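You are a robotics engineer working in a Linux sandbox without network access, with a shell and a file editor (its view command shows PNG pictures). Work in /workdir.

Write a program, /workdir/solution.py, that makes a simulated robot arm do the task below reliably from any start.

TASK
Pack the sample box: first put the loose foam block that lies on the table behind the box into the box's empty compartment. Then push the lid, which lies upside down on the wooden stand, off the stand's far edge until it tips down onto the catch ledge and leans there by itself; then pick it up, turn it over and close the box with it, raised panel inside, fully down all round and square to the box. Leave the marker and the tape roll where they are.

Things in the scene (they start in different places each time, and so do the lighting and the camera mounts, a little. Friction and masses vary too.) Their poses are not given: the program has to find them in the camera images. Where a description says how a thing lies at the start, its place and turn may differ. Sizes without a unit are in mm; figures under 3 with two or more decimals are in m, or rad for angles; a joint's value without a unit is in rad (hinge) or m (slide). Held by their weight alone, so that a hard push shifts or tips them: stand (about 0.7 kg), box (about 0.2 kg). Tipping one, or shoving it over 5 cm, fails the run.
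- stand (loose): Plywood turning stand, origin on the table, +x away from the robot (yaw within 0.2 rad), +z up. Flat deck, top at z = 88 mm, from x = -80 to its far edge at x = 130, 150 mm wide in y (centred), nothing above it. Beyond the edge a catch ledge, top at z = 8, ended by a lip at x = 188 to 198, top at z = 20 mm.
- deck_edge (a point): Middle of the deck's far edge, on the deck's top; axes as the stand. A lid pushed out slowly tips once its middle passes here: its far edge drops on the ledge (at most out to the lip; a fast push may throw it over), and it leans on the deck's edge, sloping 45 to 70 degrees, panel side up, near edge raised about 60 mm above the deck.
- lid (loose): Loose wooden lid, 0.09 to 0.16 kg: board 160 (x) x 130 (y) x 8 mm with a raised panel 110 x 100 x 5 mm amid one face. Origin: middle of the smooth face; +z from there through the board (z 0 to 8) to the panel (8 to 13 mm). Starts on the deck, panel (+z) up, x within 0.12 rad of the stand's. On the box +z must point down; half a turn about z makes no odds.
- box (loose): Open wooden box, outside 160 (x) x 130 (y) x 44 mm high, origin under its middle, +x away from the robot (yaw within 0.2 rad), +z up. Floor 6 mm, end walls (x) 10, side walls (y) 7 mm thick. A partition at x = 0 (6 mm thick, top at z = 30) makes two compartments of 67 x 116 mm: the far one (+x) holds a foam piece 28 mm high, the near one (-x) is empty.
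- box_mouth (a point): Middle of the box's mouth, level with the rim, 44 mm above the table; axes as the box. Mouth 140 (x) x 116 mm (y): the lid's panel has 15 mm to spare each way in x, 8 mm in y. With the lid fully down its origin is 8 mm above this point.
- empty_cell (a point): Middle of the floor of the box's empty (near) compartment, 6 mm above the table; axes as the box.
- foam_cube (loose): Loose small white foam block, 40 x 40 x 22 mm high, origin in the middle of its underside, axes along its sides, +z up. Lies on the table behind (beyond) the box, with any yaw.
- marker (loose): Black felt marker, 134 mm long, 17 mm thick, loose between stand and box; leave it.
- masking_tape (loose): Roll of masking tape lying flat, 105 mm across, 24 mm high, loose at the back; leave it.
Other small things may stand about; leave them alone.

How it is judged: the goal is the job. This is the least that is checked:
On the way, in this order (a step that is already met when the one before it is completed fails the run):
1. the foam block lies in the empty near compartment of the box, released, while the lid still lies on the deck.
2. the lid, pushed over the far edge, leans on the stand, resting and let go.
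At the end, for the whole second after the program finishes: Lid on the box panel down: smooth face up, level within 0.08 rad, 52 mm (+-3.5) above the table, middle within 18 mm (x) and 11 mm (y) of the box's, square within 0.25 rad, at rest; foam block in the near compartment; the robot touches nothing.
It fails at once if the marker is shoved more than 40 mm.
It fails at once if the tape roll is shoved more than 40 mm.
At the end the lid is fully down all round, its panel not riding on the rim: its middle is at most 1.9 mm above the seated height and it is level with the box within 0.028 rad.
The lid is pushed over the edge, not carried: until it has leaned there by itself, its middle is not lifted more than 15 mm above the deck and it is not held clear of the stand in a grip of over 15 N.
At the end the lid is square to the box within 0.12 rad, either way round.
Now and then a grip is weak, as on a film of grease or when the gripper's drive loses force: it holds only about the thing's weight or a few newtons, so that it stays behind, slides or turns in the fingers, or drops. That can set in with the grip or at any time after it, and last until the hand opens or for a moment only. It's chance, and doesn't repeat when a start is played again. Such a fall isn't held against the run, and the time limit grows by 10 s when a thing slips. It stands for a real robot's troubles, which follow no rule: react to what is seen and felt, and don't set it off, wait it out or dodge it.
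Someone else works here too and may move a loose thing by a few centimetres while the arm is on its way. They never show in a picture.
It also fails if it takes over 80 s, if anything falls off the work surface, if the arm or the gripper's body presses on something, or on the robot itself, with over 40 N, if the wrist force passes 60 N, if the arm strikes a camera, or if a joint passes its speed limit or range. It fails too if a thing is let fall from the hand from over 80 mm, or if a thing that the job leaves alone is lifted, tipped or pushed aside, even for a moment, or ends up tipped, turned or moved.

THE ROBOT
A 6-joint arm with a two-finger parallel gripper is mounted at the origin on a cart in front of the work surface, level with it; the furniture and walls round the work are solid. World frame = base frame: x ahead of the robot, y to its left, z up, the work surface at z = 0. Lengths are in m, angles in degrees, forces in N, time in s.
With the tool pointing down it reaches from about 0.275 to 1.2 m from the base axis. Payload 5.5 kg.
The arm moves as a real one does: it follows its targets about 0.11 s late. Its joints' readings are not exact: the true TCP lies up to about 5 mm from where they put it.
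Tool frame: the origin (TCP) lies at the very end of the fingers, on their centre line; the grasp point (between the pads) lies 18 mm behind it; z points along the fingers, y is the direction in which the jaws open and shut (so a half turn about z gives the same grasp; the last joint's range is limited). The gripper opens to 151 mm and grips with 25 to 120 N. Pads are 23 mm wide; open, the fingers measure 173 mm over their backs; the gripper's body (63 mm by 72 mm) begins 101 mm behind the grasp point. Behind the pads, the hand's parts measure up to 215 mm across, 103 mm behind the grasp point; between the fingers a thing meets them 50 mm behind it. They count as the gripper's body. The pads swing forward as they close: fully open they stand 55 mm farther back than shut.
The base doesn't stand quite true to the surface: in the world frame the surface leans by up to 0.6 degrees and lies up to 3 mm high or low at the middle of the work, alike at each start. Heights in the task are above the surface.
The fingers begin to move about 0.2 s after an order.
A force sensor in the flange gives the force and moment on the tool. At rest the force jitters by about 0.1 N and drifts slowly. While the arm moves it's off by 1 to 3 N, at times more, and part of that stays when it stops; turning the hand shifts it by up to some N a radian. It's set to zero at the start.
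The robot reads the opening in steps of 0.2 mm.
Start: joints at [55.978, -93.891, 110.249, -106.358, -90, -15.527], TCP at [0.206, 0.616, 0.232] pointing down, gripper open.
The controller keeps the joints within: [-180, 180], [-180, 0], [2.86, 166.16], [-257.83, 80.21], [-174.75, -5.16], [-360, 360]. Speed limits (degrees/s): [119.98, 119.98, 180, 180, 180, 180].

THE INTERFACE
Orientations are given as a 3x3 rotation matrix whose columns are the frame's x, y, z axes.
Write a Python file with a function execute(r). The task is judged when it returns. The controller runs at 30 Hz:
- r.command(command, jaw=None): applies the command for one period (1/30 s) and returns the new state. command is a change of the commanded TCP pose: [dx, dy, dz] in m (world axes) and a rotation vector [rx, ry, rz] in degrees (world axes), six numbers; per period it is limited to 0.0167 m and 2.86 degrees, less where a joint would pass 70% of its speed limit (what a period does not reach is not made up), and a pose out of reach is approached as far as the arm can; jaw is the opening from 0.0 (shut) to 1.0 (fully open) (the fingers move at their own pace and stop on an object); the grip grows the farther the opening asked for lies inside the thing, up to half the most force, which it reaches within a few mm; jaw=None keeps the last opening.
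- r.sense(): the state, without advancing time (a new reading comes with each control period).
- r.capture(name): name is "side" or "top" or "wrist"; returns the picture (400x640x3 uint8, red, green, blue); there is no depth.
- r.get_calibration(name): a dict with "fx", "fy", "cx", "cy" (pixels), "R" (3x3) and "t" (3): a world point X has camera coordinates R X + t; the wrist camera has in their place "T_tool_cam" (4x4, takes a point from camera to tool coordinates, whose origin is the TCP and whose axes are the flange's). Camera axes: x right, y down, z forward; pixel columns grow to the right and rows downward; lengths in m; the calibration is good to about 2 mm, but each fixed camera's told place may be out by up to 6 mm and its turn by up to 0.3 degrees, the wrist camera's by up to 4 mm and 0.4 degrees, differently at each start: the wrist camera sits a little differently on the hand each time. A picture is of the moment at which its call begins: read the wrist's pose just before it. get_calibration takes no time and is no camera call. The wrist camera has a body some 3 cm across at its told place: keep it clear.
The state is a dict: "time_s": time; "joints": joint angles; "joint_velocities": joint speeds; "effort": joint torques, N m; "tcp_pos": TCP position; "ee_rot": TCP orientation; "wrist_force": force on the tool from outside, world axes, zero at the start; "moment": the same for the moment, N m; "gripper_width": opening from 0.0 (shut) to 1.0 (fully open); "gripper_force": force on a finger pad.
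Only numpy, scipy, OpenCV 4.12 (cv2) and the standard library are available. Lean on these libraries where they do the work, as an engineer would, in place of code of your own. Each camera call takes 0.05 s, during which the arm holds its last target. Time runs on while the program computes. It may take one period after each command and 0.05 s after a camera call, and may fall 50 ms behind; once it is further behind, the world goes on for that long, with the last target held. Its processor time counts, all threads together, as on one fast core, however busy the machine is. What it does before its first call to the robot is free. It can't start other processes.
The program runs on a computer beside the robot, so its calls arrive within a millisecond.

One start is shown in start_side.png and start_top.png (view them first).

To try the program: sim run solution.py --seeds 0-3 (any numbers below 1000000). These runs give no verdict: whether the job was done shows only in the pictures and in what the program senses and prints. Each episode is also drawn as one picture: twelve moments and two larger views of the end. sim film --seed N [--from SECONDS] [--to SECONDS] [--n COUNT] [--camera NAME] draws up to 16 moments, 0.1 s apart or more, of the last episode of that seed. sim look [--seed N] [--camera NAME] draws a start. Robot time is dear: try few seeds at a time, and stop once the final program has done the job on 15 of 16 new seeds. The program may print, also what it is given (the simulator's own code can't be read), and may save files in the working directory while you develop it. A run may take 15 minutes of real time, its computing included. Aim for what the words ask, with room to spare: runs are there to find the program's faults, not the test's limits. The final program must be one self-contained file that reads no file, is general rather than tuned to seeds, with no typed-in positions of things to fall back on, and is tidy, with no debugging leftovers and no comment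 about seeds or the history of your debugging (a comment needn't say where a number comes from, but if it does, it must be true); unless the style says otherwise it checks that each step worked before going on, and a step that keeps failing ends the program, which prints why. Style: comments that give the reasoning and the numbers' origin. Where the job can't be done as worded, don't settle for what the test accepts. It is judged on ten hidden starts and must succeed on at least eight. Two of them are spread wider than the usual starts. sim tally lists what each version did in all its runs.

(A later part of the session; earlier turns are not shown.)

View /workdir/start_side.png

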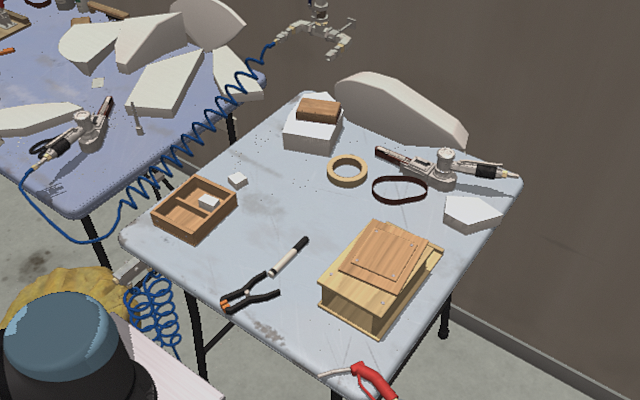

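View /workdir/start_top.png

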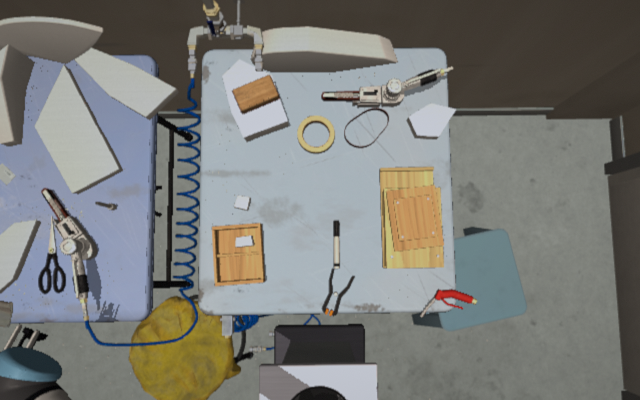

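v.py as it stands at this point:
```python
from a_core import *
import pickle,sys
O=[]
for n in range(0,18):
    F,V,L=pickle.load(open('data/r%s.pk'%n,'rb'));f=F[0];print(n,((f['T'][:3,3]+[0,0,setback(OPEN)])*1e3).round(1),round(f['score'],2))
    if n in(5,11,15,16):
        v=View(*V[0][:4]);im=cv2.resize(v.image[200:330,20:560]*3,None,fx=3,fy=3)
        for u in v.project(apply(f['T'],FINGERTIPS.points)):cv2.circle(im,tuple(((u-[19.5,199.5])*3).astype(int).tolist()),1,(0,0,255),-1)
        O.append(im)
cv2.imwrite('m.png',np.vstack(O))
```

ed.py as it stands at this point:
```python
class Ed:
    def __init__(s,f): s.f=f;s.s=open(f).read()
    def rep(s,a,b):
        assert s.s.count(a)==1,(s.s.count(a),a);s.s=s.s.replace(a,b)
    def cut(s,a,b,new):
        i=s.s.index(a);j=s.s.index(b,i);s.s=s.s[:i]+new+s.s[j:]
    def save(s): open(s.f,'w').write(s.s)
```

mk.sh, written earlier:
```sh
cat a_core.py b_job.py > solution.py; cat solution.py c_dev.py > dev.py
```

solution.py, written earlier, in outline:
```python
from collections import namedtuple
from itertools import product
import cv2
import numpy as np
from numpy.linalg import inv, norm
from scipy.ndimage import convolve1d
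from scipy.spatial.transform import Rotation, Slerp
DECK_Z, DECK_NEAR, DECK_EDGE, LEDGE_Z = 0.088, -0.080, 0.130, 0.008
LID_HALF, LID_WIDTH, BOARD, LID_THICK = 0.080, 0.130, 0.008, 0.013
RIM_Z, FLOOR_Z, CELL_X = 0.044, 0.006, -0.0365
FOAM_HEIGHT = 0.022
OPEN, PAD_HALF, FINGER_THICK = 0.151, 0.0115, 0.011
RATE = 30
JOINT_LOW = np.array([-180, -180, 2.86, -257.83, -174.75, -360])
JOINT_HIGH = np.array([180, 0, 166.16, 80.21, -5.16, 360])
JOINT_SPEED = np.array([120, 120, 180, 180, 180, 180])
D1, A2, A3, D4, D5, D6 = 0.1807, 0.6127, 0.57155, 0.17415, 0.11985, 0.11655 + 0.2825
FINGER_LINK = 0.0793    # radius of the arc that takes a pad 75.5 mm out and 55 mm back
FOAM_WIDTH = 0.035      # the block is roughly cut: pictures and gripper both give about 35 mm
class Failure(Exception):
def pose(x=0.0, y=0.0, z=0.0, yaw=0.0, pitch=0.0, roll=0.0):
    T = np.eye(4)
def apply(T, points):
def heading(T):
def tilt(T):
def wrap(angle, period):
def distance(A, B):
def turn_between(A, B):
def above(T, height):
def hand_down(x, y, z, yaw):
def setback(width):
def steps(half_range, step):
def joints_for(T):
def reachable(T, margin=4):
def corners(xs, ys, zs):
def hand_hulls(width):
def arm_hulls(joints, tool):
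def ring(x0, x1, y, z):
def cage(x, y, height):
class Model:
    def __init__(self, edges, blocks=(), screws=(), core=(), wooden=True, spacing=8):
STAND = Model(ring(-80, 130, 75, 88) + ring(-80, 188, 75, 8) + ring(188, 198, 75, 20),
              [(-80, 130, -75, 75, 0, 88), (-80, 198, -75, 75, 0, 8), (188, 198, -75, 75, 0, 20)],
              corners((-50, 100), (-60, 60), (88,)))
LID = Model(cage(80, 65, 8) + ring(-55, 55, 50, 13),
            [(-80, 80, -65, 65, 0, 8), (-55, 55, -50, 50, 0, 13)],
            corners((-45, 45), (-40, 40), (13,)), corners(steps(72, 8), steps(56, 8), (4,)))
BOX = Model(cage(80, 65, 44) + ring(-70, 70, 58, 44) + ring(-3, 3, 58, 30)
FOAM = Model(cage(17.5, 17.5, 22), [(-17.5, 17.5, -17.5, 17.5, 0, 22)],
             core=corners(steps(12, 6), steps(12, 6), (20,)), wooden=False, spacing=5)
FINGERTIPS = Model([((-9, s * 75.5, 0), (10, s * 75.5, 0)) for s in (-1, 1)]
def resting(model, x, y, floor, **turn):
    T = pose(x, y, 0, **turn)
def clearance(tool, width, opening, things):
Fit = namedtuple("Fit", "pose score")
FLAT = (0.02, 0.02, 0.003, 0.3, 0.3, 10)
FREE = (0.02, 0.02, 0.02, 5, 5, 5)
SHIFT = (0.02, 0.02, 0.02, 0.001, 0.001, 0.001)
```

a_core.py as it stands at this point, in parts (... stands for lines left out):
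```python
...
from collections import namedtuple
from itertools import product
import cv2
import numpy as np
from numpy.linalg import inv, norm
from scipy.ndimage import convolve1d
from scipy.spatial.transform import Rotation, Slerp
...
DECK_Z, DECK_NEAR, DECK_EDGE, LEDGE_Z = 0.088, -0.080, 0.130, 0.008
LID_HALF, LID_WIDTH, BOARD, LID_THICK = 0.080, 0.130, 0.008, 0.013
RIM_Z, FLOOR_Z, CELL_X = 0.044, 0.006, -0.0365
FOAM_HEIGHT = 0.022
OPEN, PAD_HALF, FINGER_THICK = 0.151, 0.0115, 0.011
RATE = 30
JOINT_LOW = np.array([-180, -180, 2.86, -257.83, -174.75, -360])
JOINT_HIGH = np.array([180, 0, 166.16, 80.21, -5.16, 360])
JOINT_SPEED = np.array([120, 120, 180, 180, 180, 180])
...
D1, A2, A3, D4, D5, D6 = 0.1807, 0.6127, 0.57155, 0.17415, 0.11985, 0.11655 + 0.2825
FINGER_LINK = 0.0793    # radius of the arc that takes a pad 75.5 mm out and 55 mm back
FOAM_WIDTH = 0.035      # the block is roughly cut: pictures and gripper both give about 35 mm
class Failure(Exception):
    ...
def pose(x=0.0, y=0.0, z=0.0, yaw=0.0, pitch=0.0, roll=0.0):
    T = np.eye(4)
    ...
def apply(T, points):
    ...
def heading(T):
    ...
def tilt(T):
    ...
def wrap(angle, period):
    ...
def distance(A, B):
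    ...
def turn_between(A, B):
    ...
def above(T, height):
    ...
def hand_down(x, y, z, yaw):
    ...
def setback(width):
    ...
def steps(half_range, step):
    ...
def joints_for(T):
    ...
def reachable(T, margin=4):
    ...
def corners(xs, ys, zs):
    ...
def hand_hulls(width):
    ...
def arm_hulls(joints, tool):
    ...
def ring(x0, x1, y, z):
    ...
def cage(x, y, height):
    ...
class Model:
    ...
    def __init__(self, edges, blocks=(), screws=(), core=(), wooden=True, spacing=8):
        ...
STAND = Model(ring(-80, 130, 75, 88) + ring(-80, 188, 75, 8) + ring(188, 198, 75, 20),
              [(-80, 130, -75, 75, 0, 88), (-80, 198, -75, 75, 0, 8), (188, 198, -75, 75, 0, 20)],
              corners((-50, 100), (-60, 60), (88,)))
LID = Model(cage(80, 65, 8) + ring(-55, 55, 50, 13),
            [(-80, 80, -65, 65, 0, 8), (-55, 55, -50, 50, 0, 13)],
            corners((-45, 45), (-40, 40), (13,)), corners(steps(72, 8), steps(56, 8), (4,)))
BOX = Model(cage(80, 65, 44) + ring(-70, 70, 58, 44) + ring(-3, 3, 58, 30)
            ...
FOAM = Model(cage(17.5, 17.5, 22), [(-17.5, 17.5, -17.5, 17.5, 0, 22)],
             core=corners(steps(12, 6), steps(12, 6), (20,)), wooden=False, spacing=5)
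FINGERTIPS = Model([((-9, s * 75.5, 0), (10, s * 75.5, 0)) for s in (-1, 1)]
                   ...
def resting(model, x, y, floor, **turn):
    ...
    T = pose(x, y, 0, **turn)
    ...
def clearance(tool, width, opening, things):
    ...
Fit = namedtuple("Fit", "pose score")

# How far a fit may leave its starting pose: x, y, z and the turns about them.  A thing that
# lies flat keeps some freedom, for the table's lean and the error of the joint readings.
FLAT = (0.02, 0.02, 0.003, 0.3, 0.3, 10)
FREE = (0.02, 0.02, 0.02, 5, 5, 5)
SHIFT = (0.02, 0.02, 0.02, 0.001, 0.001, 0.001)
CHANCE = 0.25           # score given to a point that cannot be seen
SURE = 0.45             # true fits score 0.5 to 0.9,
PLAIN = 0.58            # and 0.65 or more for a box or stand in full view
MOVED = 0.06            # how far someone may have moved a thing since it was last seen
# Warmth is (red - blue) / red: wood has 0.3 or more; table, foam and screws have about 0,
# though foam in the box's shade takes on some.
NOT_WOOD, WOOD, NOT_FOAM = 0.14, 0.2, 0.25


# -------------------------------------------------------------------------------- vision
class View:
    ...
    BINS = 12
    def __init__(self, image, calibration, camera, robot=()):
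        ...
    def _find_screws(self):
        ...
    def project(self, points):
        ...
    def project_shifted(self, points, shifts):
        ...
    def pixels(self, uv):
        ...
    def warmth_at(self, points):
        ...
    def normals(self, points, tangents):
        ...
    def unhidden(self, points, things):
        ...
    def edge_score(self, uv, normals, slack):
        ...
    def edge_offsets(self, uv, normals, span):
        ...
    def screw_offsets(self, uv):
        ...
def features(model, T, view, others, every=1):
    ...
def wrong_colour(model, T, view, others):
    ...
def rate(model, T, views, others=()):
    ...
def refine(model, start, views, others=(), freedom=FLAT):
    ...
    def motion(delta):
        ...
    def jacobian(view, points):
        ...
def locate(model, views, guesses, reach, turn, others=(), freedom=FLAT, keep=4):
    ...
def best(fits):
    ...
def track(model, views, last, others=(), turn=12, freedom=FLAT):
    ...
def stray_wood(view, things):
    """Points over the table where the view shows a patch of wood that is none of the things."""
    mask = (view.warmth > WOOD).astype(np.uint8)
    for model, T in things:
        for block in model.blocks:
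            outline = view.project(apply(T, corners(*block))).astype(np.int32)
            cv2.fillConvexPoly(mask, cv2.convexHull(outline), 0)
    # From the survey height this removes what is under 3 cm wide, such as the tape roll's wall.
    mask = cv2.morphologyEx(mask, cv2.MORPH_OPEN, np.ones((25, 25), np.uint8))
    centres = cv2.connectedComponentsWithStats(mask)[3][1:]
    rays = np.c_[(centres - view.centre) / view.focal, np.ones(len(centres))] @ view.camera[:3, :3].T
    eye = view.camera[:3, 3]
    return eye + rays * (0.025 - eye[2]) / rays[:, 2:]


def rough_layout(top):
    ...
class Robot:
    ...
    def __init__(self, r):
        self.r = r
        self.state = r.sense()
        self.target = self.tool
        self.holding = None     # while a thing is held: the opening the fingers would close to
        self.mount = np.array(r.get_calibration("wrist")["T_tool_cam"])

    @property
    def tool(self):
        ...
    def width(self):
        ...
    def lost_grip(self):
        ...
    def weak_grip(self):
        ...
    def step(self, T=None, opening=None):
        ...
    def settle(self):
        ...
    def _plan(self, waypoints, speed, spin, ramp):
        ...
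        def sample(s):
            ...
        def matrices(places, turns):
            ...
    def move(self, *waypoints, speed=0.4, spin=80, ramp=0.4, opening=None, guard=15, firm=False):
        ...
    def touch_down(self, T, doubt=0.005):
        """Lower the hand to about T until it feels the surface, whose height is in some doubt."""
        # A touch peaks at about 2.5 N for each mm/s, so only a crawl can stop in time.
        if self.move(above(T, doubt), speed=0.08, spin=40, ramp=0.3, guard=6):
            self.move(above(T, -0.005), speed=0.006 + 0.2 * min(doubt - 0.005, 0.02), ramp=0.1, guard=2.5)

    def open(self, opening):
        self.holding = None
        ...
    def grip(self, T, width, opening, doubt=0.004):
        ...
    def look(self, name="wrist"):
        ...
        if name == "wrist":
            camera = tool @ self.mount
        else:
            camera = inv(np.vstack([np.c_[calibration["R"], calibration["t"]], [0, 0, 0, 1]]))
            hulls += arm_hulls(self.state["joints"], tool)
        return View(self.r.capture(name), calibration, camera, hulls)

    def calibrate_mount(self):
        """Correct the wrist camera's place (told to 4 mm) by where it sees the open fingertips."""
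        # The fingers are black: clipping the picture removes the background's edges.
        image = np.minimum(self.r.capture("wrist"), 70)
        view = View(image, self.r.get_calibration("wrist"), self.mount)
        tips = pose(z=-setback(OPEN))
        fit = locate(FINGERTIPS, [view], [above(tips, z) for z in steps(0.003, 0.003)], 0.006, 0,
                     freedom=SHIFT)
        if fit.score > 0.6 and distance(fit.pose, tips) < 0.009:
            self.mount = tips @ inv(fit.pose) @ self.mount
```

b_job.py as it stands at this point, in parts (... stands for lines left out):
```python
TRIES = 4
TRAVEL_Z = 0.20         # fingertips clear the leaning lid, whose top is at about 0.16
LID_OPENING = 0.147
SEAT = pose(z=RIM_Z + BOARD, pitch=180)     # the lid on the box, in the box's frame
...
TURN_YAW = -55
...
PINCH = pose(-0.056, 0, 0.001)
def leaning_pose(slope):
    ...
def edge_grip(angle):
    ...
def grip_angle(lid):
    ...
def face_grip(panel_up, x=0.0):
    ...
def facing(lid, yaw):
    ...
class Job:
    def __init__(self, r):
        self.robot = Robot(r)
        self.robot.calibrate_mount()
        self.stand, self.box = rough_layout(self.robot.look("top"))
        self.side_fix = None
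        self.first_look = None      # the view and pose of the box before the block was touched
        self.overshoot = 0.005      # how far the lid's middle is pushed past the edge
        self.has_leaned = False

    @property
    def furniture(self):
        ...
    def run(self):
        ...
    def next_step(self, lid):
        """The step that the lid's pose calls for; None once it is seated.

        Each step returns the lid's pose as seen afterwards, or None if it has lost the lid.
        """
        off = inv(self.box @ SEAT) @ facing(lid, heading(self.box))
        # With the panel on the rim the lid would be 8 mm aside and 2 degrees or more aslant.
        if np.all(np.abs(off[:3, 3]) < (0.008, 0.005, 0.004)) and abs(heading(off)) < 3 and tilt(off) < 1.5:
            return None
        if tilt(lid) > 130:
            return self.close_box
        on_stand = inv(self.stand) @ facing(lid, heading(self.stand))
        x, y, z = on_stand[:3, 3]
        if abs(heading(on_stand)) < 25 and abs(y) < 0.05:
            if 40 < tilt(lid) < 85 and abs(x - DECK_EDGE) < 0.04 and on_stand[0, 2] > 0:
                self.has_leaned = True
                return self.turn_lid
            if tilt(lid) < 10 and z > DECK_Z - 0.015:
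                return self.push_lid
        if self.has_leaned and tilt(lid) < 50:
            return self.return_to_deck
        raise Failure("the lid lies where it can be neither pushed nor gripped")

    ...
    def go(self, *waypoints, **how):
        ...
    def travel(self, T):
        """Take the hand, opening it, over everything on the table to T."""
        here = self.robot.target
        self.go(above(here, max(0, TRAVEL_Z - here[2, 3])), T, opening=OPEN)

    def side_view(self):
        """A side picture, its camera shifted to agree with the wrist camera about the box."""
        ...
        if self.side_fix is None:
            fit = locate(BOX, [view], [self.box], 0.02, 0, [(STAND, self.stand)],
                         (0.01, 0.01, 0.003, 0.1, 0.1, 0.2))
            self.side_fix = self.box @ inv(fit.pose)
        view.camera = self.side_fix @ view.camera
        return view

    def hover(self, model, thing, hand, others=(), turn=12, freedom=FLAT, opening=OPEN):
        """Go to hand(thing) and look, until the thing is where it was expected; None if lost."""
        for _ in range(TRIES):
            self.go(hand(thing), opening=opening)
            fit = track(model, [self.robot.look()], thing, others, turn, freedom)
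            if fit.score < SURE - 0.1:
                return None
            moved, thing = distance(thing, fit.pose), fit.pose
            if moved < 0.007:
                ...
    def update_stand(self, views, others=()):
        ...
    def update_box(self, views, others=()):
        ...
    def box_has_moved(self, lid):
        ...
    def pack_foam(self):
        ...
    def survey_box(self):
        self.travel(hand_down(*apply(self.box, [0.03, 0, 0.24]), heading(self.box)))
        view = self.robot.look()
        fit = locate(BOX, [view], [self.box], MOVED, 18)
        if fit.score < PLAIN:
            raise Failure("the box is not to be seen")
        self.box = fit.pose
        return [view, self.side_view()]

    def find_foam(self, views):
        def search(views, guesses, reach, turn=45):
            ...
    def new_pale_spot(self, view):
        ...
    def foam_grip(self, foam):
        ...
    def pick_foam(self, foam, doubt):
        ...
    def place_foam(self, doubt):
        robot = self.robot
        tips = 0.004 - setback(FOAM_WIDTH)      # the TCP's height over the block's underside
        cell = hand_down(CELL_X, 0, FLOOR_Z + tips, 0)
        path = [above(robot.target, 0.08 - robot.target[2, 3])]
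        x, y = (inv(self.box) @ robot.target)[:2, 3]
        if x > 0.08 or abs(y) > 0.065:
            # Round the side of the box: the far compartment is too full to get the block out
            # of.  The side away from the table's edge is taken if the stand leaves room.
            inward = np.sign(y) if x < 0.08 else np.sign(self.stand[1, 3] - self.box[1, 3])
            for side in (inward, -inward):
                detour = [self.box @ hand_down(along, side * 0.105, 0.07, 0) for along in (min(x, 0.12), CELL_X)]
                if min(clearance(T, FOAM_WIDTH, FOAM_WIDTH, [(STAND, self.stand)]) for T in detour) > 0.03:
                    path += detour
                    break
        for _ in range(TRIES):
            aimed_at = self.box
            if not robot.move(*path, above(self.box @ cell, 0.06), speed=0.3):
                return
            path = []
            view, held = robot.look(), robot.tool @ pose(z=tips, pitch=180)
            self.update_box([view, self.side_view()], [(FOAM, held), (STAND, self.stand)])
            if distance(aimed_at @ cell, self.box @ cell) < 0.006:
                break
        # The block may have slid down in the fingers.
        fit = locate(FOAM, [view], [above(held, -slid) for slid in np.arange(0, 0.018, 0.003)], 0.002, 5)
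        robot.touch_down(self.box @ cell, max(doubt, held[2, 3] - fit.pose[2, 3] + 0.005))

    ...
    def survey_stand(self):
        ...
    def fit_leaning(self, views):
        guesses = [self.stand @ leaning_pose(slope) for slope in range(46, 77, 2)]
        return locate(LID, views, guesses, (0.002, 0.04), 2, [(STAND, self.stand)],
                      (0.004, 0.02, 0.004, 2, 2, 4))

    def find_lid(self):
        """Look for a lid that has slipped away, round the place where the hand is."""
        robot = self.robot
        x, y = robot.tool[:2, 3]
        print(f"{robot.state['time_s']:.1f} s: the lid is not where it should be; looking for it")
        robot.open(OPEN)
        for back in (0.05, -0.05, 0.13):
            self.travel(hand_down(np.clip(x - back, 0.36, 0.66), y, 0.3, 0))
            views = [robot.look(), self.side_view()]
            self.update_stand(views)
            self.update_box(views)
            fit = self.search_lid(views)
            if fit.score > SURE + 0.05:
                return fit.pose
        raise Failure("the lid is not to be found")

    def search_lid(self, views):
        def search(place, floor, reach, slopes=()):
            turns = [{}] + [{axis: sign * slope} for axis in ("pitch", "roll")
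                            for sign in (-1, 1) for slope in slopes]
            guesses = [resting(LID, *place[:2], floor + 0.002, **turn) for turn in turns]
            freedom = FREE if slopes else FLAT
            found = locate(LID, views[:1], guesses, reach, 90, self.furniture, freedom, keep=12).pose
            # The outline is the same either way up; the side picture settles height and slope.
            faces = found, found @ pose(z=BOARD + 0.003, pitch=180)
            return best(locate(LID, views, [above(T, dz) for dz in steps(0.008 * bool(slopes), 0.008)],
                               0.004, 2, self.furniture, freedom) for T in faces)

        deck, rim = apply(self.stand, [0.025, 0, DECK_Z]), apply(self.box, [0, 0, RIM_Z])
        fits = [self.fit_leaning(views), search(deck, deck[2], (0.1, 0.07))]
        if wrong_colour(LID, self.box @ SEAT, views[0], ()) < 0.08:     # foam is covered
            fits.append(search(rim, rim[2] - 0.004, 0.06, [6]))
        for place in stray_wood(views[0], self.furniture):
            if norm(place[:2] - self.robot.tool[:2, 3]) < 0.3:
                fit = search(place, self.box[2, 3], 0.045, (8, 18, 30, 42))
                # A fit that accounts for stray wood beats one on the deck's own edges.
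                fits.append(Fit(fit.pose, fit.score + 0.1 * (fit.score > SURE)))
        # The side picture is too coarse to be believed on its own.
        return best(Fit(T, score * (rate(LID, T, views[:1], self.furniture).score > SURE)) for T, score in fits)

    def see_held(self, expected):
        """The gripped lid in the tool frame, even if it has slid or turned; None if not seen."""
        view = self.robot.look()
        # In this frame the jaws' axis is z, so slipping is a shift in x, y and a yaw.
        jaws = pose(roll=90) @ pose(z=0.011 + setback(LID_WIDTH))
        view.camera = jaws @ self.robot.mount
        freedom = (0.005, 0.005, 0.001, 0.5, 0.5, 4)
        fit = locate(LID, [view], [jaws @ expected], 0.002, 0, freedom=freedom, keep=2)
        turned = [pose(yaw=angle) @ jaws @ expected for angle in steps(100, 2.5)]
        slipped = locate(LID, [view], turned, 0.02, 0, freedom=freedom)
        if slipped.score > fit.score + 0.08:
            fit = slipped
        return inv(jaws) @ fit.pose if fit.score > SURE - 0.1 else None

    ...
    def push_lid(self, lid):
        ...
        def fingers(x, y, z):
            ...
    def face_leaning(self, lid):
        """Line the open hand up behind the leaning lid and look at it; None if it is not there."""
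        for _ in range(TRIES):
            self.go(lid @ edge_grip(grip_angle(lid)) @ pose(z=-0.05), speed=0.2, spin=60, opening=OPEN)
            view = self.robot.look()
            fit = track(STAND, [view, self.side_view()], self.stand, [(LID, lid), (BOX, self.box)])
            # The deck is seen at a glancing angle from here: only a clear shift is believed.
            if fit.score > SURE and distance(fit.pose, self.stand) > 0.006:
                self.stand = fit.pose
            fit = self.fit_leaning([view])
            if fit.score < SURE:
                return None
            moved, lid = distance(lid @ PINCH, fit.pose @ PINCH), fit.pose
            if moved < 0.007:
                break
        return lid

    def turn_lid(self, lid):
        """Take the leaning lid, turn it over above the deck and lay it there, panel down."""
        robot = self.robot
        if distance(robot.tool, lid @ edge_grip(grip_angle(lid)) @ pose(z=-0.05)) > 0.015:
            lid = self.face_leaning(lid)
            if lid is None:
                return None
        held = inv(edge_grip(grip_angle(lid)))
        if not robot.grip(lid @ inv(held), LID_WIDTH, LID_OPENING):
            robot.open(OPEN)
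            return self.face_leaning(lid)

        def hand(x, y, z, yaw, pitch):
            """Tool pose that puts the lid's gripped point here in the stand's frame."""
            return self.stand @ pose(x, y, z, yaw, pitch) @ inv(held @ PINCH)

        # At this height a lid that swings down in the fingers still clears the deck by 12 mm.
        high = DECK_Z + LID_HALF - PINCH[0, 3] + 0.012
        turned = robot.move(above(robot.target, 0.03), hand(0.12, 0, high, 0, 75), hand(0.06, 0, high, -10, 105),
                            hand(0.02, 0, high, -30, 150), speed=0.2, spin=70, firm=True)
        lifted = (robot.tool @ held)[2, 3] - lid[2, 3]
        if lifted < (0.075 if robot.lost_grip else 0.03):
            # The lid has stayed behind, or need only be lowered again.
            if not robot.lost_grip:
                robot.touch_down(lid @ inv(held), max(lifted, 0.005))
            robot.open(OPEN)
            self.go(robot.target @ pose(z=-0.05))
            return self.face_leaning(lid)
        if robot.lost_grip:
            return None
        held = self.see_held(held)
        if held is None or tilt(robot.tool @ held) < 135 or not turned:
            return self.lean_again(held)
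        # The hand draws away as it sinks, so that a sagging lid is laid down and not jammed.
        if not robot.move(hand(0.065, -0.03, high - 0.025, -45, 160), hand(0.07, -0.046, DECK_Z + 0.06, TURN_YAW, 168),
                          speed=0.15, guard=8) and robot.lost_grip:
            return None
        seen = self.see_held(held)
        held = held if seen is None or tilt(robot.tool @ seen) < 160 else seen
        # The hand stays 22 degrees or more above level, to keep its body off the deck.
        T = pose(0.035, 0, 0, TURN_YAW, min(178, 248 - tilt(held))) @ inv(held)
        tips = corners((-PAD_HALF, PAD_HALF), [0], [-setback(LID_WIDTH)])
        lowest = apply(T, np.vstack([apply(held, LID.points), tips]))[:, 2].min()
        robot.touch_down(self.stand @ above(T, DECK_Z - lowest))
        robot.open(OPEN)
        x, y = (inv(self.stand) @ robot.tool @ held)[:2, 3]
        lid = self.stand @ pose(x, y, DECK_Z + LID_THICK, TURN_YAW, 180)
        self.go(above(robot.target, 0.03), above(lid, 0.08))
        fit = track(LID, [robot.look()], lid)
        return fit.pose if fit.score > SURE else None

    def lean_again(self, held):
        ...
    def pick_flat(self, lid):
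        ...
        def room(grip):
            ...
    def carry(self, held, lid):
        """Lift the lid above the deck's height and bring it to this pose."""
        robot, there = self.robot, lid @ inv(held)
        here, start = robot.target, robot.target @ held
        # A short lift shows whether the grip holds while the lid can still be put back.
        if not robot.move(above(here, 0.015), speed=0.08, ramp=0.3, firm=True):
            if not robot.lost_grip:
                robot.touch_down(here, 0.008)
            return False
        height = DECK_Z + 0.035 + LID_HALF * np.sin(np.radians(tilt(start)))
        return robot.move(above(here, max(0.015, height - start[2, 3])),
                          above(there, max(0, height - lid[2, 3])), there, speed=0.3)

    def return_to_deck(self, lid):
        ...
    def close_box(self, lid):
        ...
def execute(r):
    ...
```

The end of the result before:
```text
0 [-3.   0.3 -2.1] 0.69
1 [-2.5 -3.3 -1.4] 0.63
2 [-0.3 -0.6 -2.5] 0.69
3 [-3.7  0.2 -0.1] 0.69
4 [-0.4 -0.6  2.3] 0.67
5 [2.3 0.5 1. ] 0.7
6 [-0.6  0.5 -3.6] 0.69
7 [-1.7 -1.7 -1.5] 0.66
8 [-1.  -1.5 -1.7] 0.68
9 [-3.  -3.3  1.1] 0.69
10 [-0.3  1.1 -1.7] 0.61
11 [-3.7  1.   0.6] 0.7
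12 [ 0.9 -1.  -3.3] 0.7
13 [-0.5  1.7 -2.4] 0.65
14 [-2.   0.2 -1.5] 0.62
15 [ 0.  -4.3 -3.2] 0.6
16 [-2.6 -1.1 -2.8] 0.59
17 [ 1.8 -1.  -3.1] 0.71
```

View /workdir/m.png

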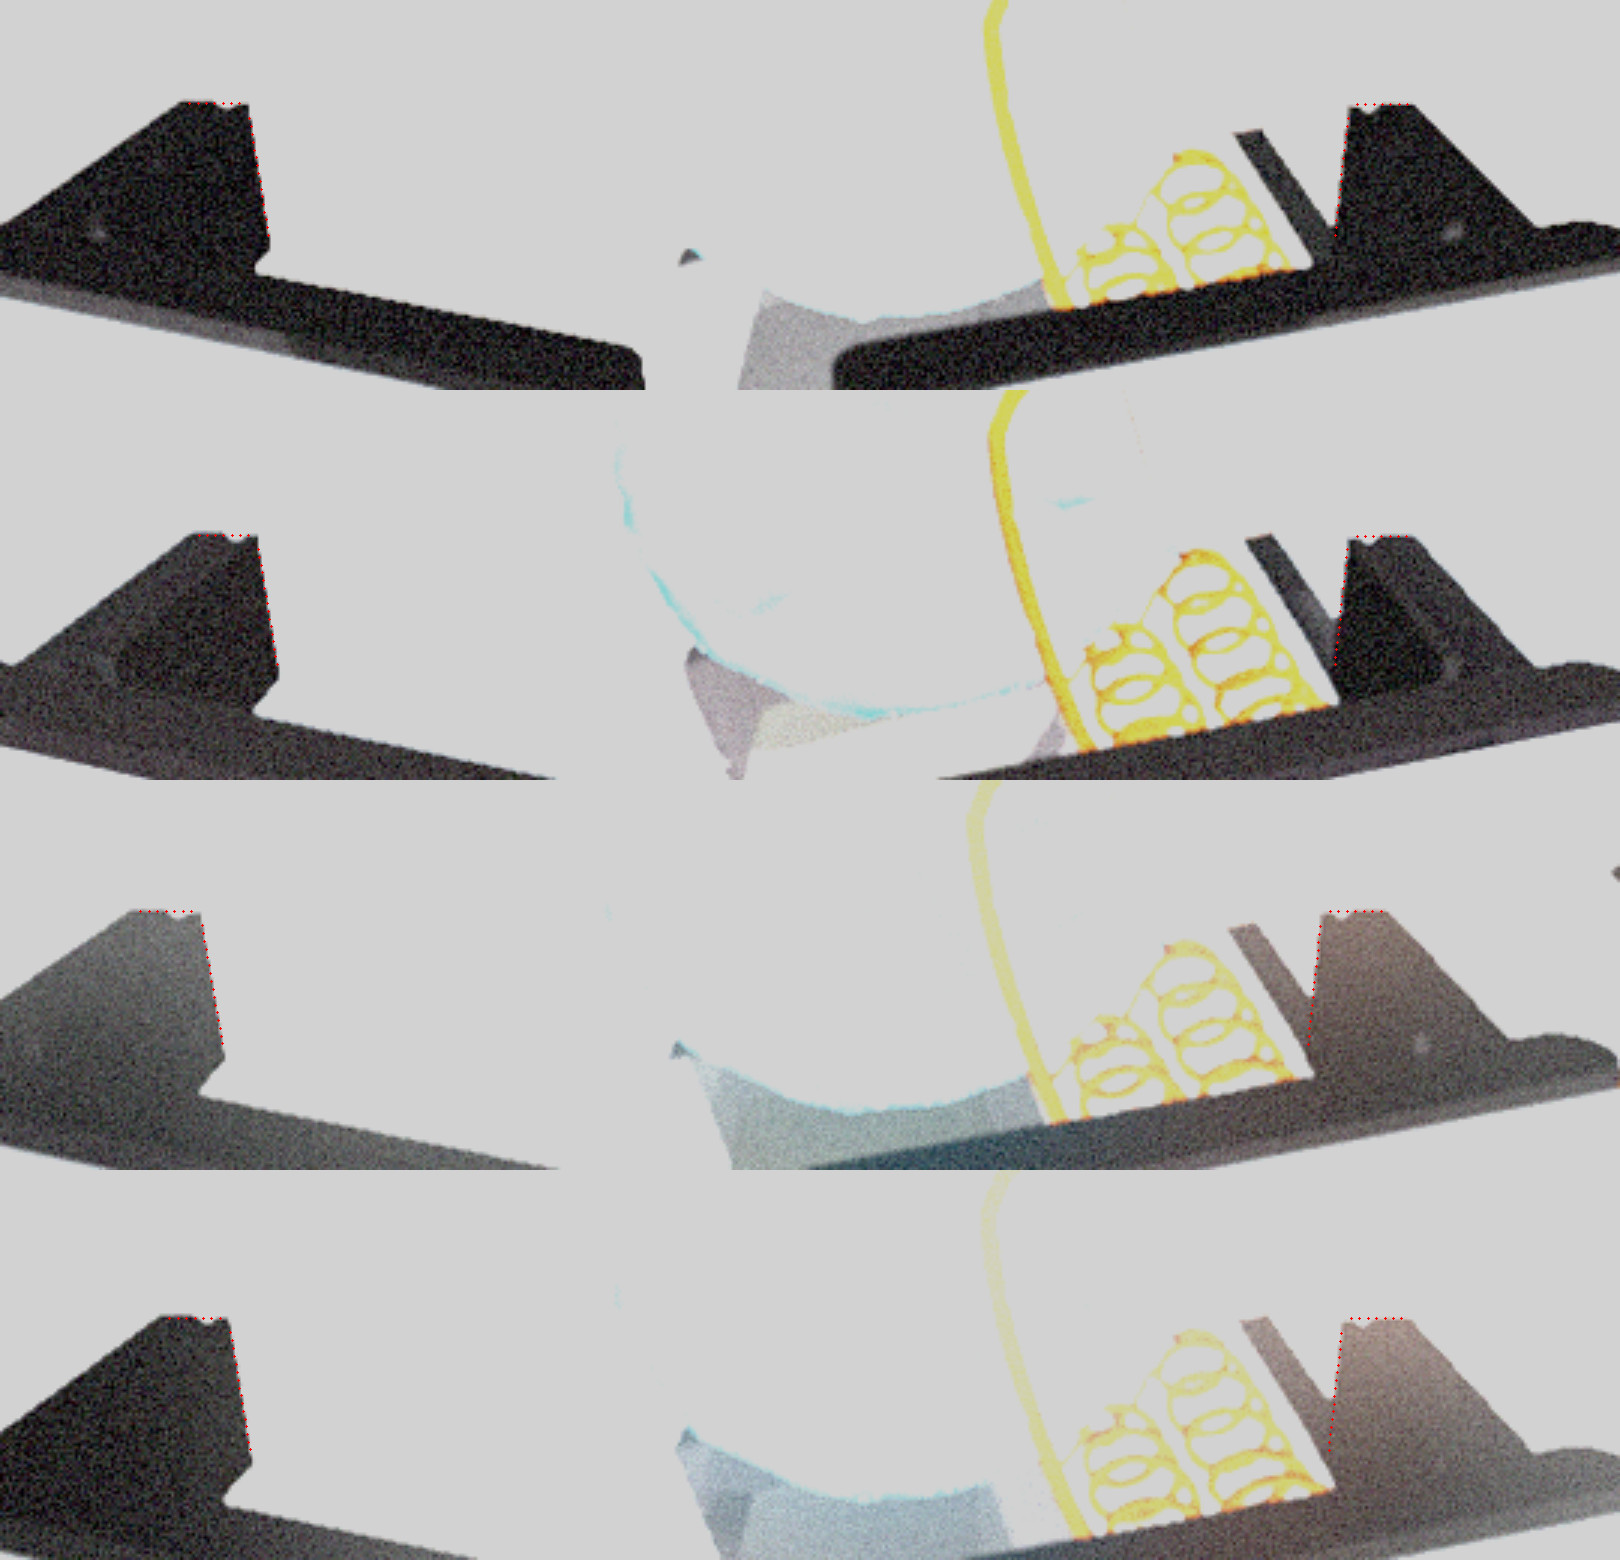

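```bash
cd /workdir; cat > v.py <<'E'
from a_core import *
import pickle,sys
tips=pose(z=-setback(OPEN))
for n in range(1,18):
    F,V,L=pickle.load(open('data/r%s.pk'%n,'rb'));f=F[0];o=[((f['T']-tips)[:3,3]*1e3).round(1)]
    for x in [x for x in V[2:] if 'T_tool_cam' in x[1] and x[4]['gripper_width']>.995][:4]:
        v=View(x[0],x[1],x[1]['T_tool_cam']);g=locate(FINGERTIPS,[v],[above(tips,z) for z in steps(.004,.002)],.006,0,freedom=SHIFT);o+=[((g.pose-tips)[:3,3]*1e3).round(1),round(g.score,2)]
    print(n,*o);w={'LID':[],'FOAM':[]};seen=set()
    for f in F:
        if f['m'] in w and f['score']>.47 and f['v'][0][0] not in seen:
            i,c=f['v'][0];seen.add(i);v=View(*V[i][:4]);v.camera=c;M=globals()[f['m']];p=apply(f['T'],M.core);p=p[v.unhidden(p,[(globals()[a],T) for a,T in f['o']])]
            w[f['m']].append('%.2f'%np.nanpercentile(v.warmth_at(p),4 if M.wooden else 70))
    print('     ',*w['LID'],'| foam',*w['FOAM'])
E
python3 v.py
```

```text
1 [-2.5 -3.3 -1.4] [-2.3 -3.4 -0.8] 0.72 [-2.4 -3.4 -0.7] 0.7 [-2.4 -3.5 -0.6] 0.76 [-2.3 -3.5 -0.6] 0.79
      0.39 0.39 0.37 0.37 0.37 0.41 0.40 0.40 0.37 0.37 | foam 0.08 0.07 0.13 0.15
2 [-0.3 -0.6 -2.5] [-0.3 -0.7 -1.8] 0.73 [-0.3 -0.7 -1.8] 0.72 [-0.2 -0.7 -1.8] 0.78 [-0.2 -0.7 -1.8] 0.8
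      0.34 0.29 0.35 0.35 0.35 0.38 0.33 0.26 0.26 0.31 | foam 0.03 0.07 0.07 0.07
3 [-3.7  0.2 -0.1] [-3.6  0.2  0.6] 0.78 [-3.6  0.1  0.5] 0.77 [-3.5  0.1  0.5] 0.77 [-3.6  0.2  0.6] 0.76
      0.40 0.38 0.34 0.34 0.40 0.41 0.40 0.39 0.39 0.39 | foam 0.08 0.05 0.08 0.05 0.08 0.08
4 [-0.4 -0.6  2.3] [-0.3 -0.7  3.1] 0.78 [-0.3 -0.7  3.1] 0.78 [-0.3 -0.7  3.1] 0.78 [-0.1 -0.7  3.2] 0.79
      0.33 0.33 0.34 0.34 0.38 0.34 0.32 0.32 0.36 0.32 | foam -0.03 0.07 -0.03 0.07 0.08 0.08
5 [2.3 0.5 1. ] [2.3 0.4 1.8] 0.78 [2.3 0.4 1.8] 0.78 [2.4 0.3 2. ] 0.78 [2.3 0.4 1.8] 0.78
      0.29 0.30 0.35 0.34 0.34 0.31 0.30 0.30 0.31 | foam -0.03 0.11 0.11 -0.03
6 [-0.6  0.5 -3.6] [-0.7  0.5 -2.9] 0.78 [-0.6  0.5 -2.9] 0.78 [-0.7  0.4 -2.9] 0.7 [-0.6  0.5 -2.9] 0.79
      0.29 0.29 0.36 0.36 0.36 0.33 0.29 0.30 0.32 0.29 | foam 0.00 0.05 0.06 0.06
7 [-1.7 -1.7 -1.5] [-1.6 -1.8 -0.8] 0.77 [-1.6 -1.8 -0.7] 0.76 [-1.5 -1.7 -0.8] 0.77 [-1.6 -1.8 -0.8] 0.8
      0.32 0.30 0.41 0.41 0.37 0.36 0.32 0.36 0.32 0.33 | foam -0.07 0.15 0.14 0.15
8 [-1.  -1.5 -1.7] [-0.8 -1.6 -1. ] 0.78 [-0.9 -1.6 -0.9] 0.78 [-1.  -1.6 -0.9] 0.79 [-0.7 -1.6 -0.9] 0.75
      0.38 0.37 0.37 0.41 0.40 0.39 0.37 0.38 0.37 0.37 0.36 0.38 | foam 0.00 0.07 0.07 0.07
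9 [-3.  -3.3  1.1] [-2.9 -3.4  1.7] 0.79 [-2.9 -3.4  1.7] 0.78 [-3.  -3.3  1.8] 0.78 [-2.9 -3.3  1.8] 0.79
      0.41 0.40 0.34 0.42 0.42 0.41 0.39 0.40 0.41 | foam 0.11 0.12 0.11 0.10
10 [-0.3  1.1 -1.7] [-0.3  1.  -0.8] 0.74 [-0.2  1.1 -0.9] 0.69 [-0.2  1.  -0.8] 0.75 [-0.4  1.1 -0.8] 0.74
      0.36 0.37 0.33 0.33 0.36 0.39 0.38 0.39 0.37 0.37 | foam -0.01 -0.00 0.01 0.01
11 [-3.7  1.   0.6] [-3.8  0.9  1.4] 0.78 [-3.8  0.9  1.5] 0.75 [-3.7  0.9  1.4] 0.77 [-3.7  0.9  1.4] 0.77
      0.40 0.40 0.39 0.39 0.40 0.41 0.40 0.39 0.41 | foam 0.07 0.05 0.05 0.07
12 [ 0.9 -1.  -3.3] [ 0.9 -1.1 -2.5] 0.8 [ 0.9 -1.1 -2.5] 0.8 [ 0.9 -1.1 -2.5] 0.79 [ 0.9 -1.1 -2.6] 0.8
      0.36 0.36 0.33 0.33 0.33 0.33 0.33 0.36 0.37 0.36 0.35 0.32 0.36 0.36 0.36 0.32 0.36 | foam -0.00 0.05 0.05 0.04
13 [-0.5  1.7 -2.4] [-0.2  1.7 -1.6] 0.69 [-0.4  1.6 -1.5] 0.78 [-0.4  1.6 -1.5] 0.77 [-0.4  1.6 -1.5] 0.78
      0.36 0.36 0.33 0.33 0.32 0.36 0.33 0.37 | foam 0.03 0.05 0.06 0.06
14 [-2.   0.2 -1.5] [-2.7 -0.7  0.8] 0.62 [-2.1  0.1 -0.7] 0.75 [-2.   0.1 -0.7] 0.75 [-2.   0.1 -0.6] 0.75
      0.33 0.36 0.34 0.34 0.32 0.36 0.36 0.33 0.33 0.34 0.32 | foam 0.07 0.08 0.10 0.10
15 [ 0.  -4.3 -3.2] [ 0.1 -4.4 -2.4] 0.73 [ 0.1 -4.4 -2.4] 0.75 [ 0.1 -4.4 -2.4] 0.67 [-0.1 -4.4 -2.4] 0.75
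      0.31 0.34 0.32 0.33 0.35 0.37 0.35 0.36 0.27 0.36 0.36 0.34 0.33 | foam -0.02 0.06 0.08 -0.00
16 [-2.6 -1.1 -2.8] [-2.6 -1.2 -1.9] 0.77 [-2.7 -1.2 -1.9] 0.78 [-2.5 -1.1 -2.1] 0.69 [-2.6 -1.2 -1.9] 0.79
      0.36 0.37 0.33 0.35 0.38 0.39 0.37 0.38 0.34 0.34 | foam -0.02 0.07 0.09 0.09
17 [ 1.8 -1.  -3.1] [ 1.8 -1.1 -2.4] 0.77 [ 1.8 -1.1 -2.4] 0.77 [ 1.8 -1.1 -2.3] 0.77 [ 1.9 -1.1 -2.3] 0.79
      0.41 0.41 0.36 0.37 0.42 0.43 0.41 0.41 0.38 0.41 | foam 0.04 0.04 0.04 0.14 0.14 0.14
```

```bash
cd /workdir; python3 - <<'E'
from ed import Ed
e=Ed('a_core.py')
e.rep('''SURE = 0.45             # true fits score 0.5 to 0.9,
PLAIN = 0.58            # and 0.65 or more for a box or stand in full view
''','''SURE = 0.45             # true fits score about 0.5 to 0.9
''')
e.rep('''["T_tool_cam"])
''','''["T_tool_cam"])
        self.mount_errors = []
''')
e.s=e.s[:e.s.index('    def calibrate_mount')]+'''    def calibrate_mount(self):
        """Correct the wrist camera's place (told to 4 mm) by where it sees the open fingertips.

        The median of all calls is used, as an edge in the background can spoil a single one.
        """
        calibration = self.r.get_calibration("wrist")
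        told, tips = np.array(calibration["T_tool_cam"]), pose(z=-setback(OPEN))
        view = View(self.r.capture("wrist"), calibration, told)
        guesses = [above(tips, z) for z in steps(0.004, 0.002)]
        fit = locate(FINGERTIPS, [view], guesses, 0.006, 0, freedom=SHIFT)
        if fit.score > SURE:
            self.mount_errors.append((fit.pose - tips)[:3, 3])
            self.mount = pose(*-np.median(self.mount_errors, axis=0)) @ told
'''
e.cut('        if self.move(above(T, doubt)','    def open(','''        self.move(above(T, doubt), speed=0.08, spin=40, ramp=0.3, guard=6)
        if not self.lost_grip:
            self.move(above(T, -0.005), speed=0.006 if doubt < 0.01 else 0.009, ramp=0.1, guard=2.5)

''')
e.save()
e=Ed('b_job.py')
e.s=e.s.replace('PLAIN','SURE + 0.05')
e.rep('''heading(self.box)))
        view =''','''heading(self.box)))
        self.robot.calibrate_mount()
        view =''')
e.rep('''T, opening=OPEN)

    def side_view''','''T, opening=OPEN)
        self.robot.open(OPEN)

    def side_view''')
e.rep('''        self.has_leaned = False
''','''        self.has_leaned = False
        self.may_lean = True        # whether a lost lid can be leaning on the stand
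''')
e.cut('        for back in (0.05','    def search_lid','''        fits = []
        for back in (0.05, -0.05, 0.13):
            self.travel(hand_down(np.clip(x - back, 0.36, 0.66), y, 0.3, 0))
            views = [robot.look(), self.side_view()]
            self.update_stand(views)
            self.update_box(views)
            fits.append(self.search_lid(views))
            if fits[-1].score > SURE + 0.17:
                break
        # The bare deck's own edges and grain can score a little over 0.5.
        if best(fits).score < SURE + 0.1:
            raise Failure("the lid is not to be found")
        return best(fits).pose

''')
e.cut('        fits = [self.fit_leaning(views), search','    def see_held','''        fits = [search(deck, deck[2], (0.1, 0.07))]
        if self.may_lean:
            # From above its outline runs along the stand's, which flatters it.
            leaning = self.fit_leaning(views)
            fits.append(Fit(leaning.pose, leaning.score - 0.05))
        if wrong_colour(LID, self.box @ SEAT, views[0], ()) < 0.08:     # foam is covered
            fits.append(search(rim, rim[2] - 0.004, 0.06, [6]))
        strays = [p for p in stray_wood(views[0], self.furniture) if norm(p[:2] - self.robot.tool[:2, 3]) < 0.3]
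        fits += [search(place, self.box[2, 3], 0.05, (8, 18, 30, 42)) for place in strays]

        def weigh(fit):
            """Distrust the coarse side picture alone; favour a fit that explains stray wood."""
            if rate(LID, fit.pose, views[:1], self.furniture).score < SURE:
                return Fit(fit.pose, 0.0)
            explains = strays and not views[0].unhidden(np.array(strays), [(LID, fit.pose)]).all()
            return Fit(fit.pose, fit.score + 0.1 * bool(explains))

        return best(map(weigh, fits))

''')
e.rep('''            if fit.score < SURE:
                return None
            moved, lid''','''            self.may_lean = fit.score > SURE
            if not self.may_lean:
                return None
            moved, lid''')
e.rep('''        robot.touch_down(self.stand @ above(T, DECK_Z - lowest))
        robot.open(OPEN)
''','''        robot.touch_down(self.stand @ above(T, DECK_Z - lowest))
        robot.open(OPEN)
        self.may_lean = False
''')
e.rep('abs(y) < 0.05:','abs(y) < 0.06:');e.rep('(0.002, 0.04), 2','(0.002, 0.055), 2')
e.rep('(0.008, 0.005, 0.004))','(0.008, 0.005, 0.005))')
e.rep('above(robot.target, 0.08 - robot','above(robot.target, 0.075 - robot')
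e.rep('''        return robot.move(above(here, max(0.015, height - start[2, 3])),
                          above(there, max(0, height - lid[2, 3])), there, speed=0.3)
''','''        arrived = robot.move(above(here, max(0.015, height - start[2, 3])),
                             above(there, max(0, height - lid[2, 3])), there, speed=0.3)
        if not (arrived or robot.lost_grip):
            raise Failure("the carried lid ran into something")
        return arrived
''')
e.save()
e=Ed('a_core.py');e.rep('rays * (0.025 - eye[2])','rays * -eye[2]');e.rep('"""Points over the table where','"""Points on the table where');e.save()
E
sh mk.sh; cat > v.py <<'E'
from solution import *
import pickle
for n in range(18):
    F,V,L=pickle.load(open('data/r%s.pk'%n,'rb'));S=[f for f in F if f['m']=='STAND'][0]['T'];l=[f['T'] for f in F if f['m']=='LID' and 40<tilt(f['T'])<80][0]
    print(n,S[:2,3].round(3),round(heading(S)),round(tilt(l),1),grip_angle(l))
for x in(.38,.40,.42,.44):
  for yaw in(-14,-7,0,7,14):
    o=[]
    for y in(-.26,-.2,-.15,-.1,-.06,.06,.1,.15,.2):
        try:o.append(grip_angle(pose(x,y,0,yaw)@leaning_pose(60)))
        except Failure:o.append(0)
    print(x,yaw,o)
E
python3 v.py
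```

```text
0 [ 0.508 -0.149] -4 61.6 27
1 [ 0.522 -0.187] 10 61.6 27
2 [ 0.506 -0.288] 2 57.8 27
3 [0.464 0.11 ] -10 59.5 25
4 [0.497 0.096] -10 61.1 27
5 [0.445 0.167] -7 61.6 27
6 [0.438 0.174] -3 59.7 24
7 [0.438 0.166] -10 56.9 22
8 [0.469 0.097] 4 61.3 22
9 [0.51  0.085] -8 59.4 27
10 [ 0.507 -0.201] 6 60.6 27
11 [ 0.462 -0.27 ] -2 54.9 27
12 [ 0.496 -0.236] -8 61.9 27
13 [ 0.53  -0.256] -6 58.2 27
14 [ 0.459 -0.242] 8 61.8 27
15 [0.499 0.181] -11 54.2 27
16 [0.478 0.161] -8 54.9 27
17 [0.546 0.094] -3 61.7 27
0.38 -14 [22, 16, 13, 11, 10, 11, 13, 19, 27]
0.38 -7 [25, 18, 14, 12, 10, 10, 12, 16, 22]
0.38 0 [27, 22, 17, 13, 11, 10, 11, 14, 18]
0.38 7 [27, 27, 21, 16, 13, 10, 11, 13, 16]
0.38 14 [27, 27, 27, 21, 16, 11, 11, 13, 15]
0.4 -14 [23, 18, 15, 13, 12, 14, 16, 21, 27]
0.4 -7 [27, 20, 16, 13, 12, 13, 15, 18, 25]
0.4 0 [27, 23, 18, 15, 13, 12, 14, 16, 21]
0.4 7 [27, 27, 22, 17, 14, 12, 13, 15, 18]
0.4 14 [27, 27, 27, 21, 17, 12, 13, 15, 17]
0.42 -14 [24, 20, 17, 15, 14, 16, 19, 24, 27]
0.42 -7 [27, 22, 18, 16, 14, 15, 17, 20, 27]
0.42 0 [27, 25, 20, 17, 15, 14, 15, 18, 23]
0.42 7 [27, 27, 23, 18, 16, 14, 15, 17, 20]
0.42 14 [27, 27, 27, 22, 18, 15, 15, 16, 19]
0.44 -14 [26, 21, 18, 17, 16, 18, 21, 27, 27]
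0.44 -7 [27, 23, 20, 17, 16, 17, 19, 23, 27]
0.44 0 [27, 27, 22, 19, 17, 16, 17, 20, 27]
0.44 7 [27, 27, 25, 21, 18, 16, 17, 19, 23]
0.44 14 [27, 27, 27, 24, 20, 17, 17, 18, 21]
```

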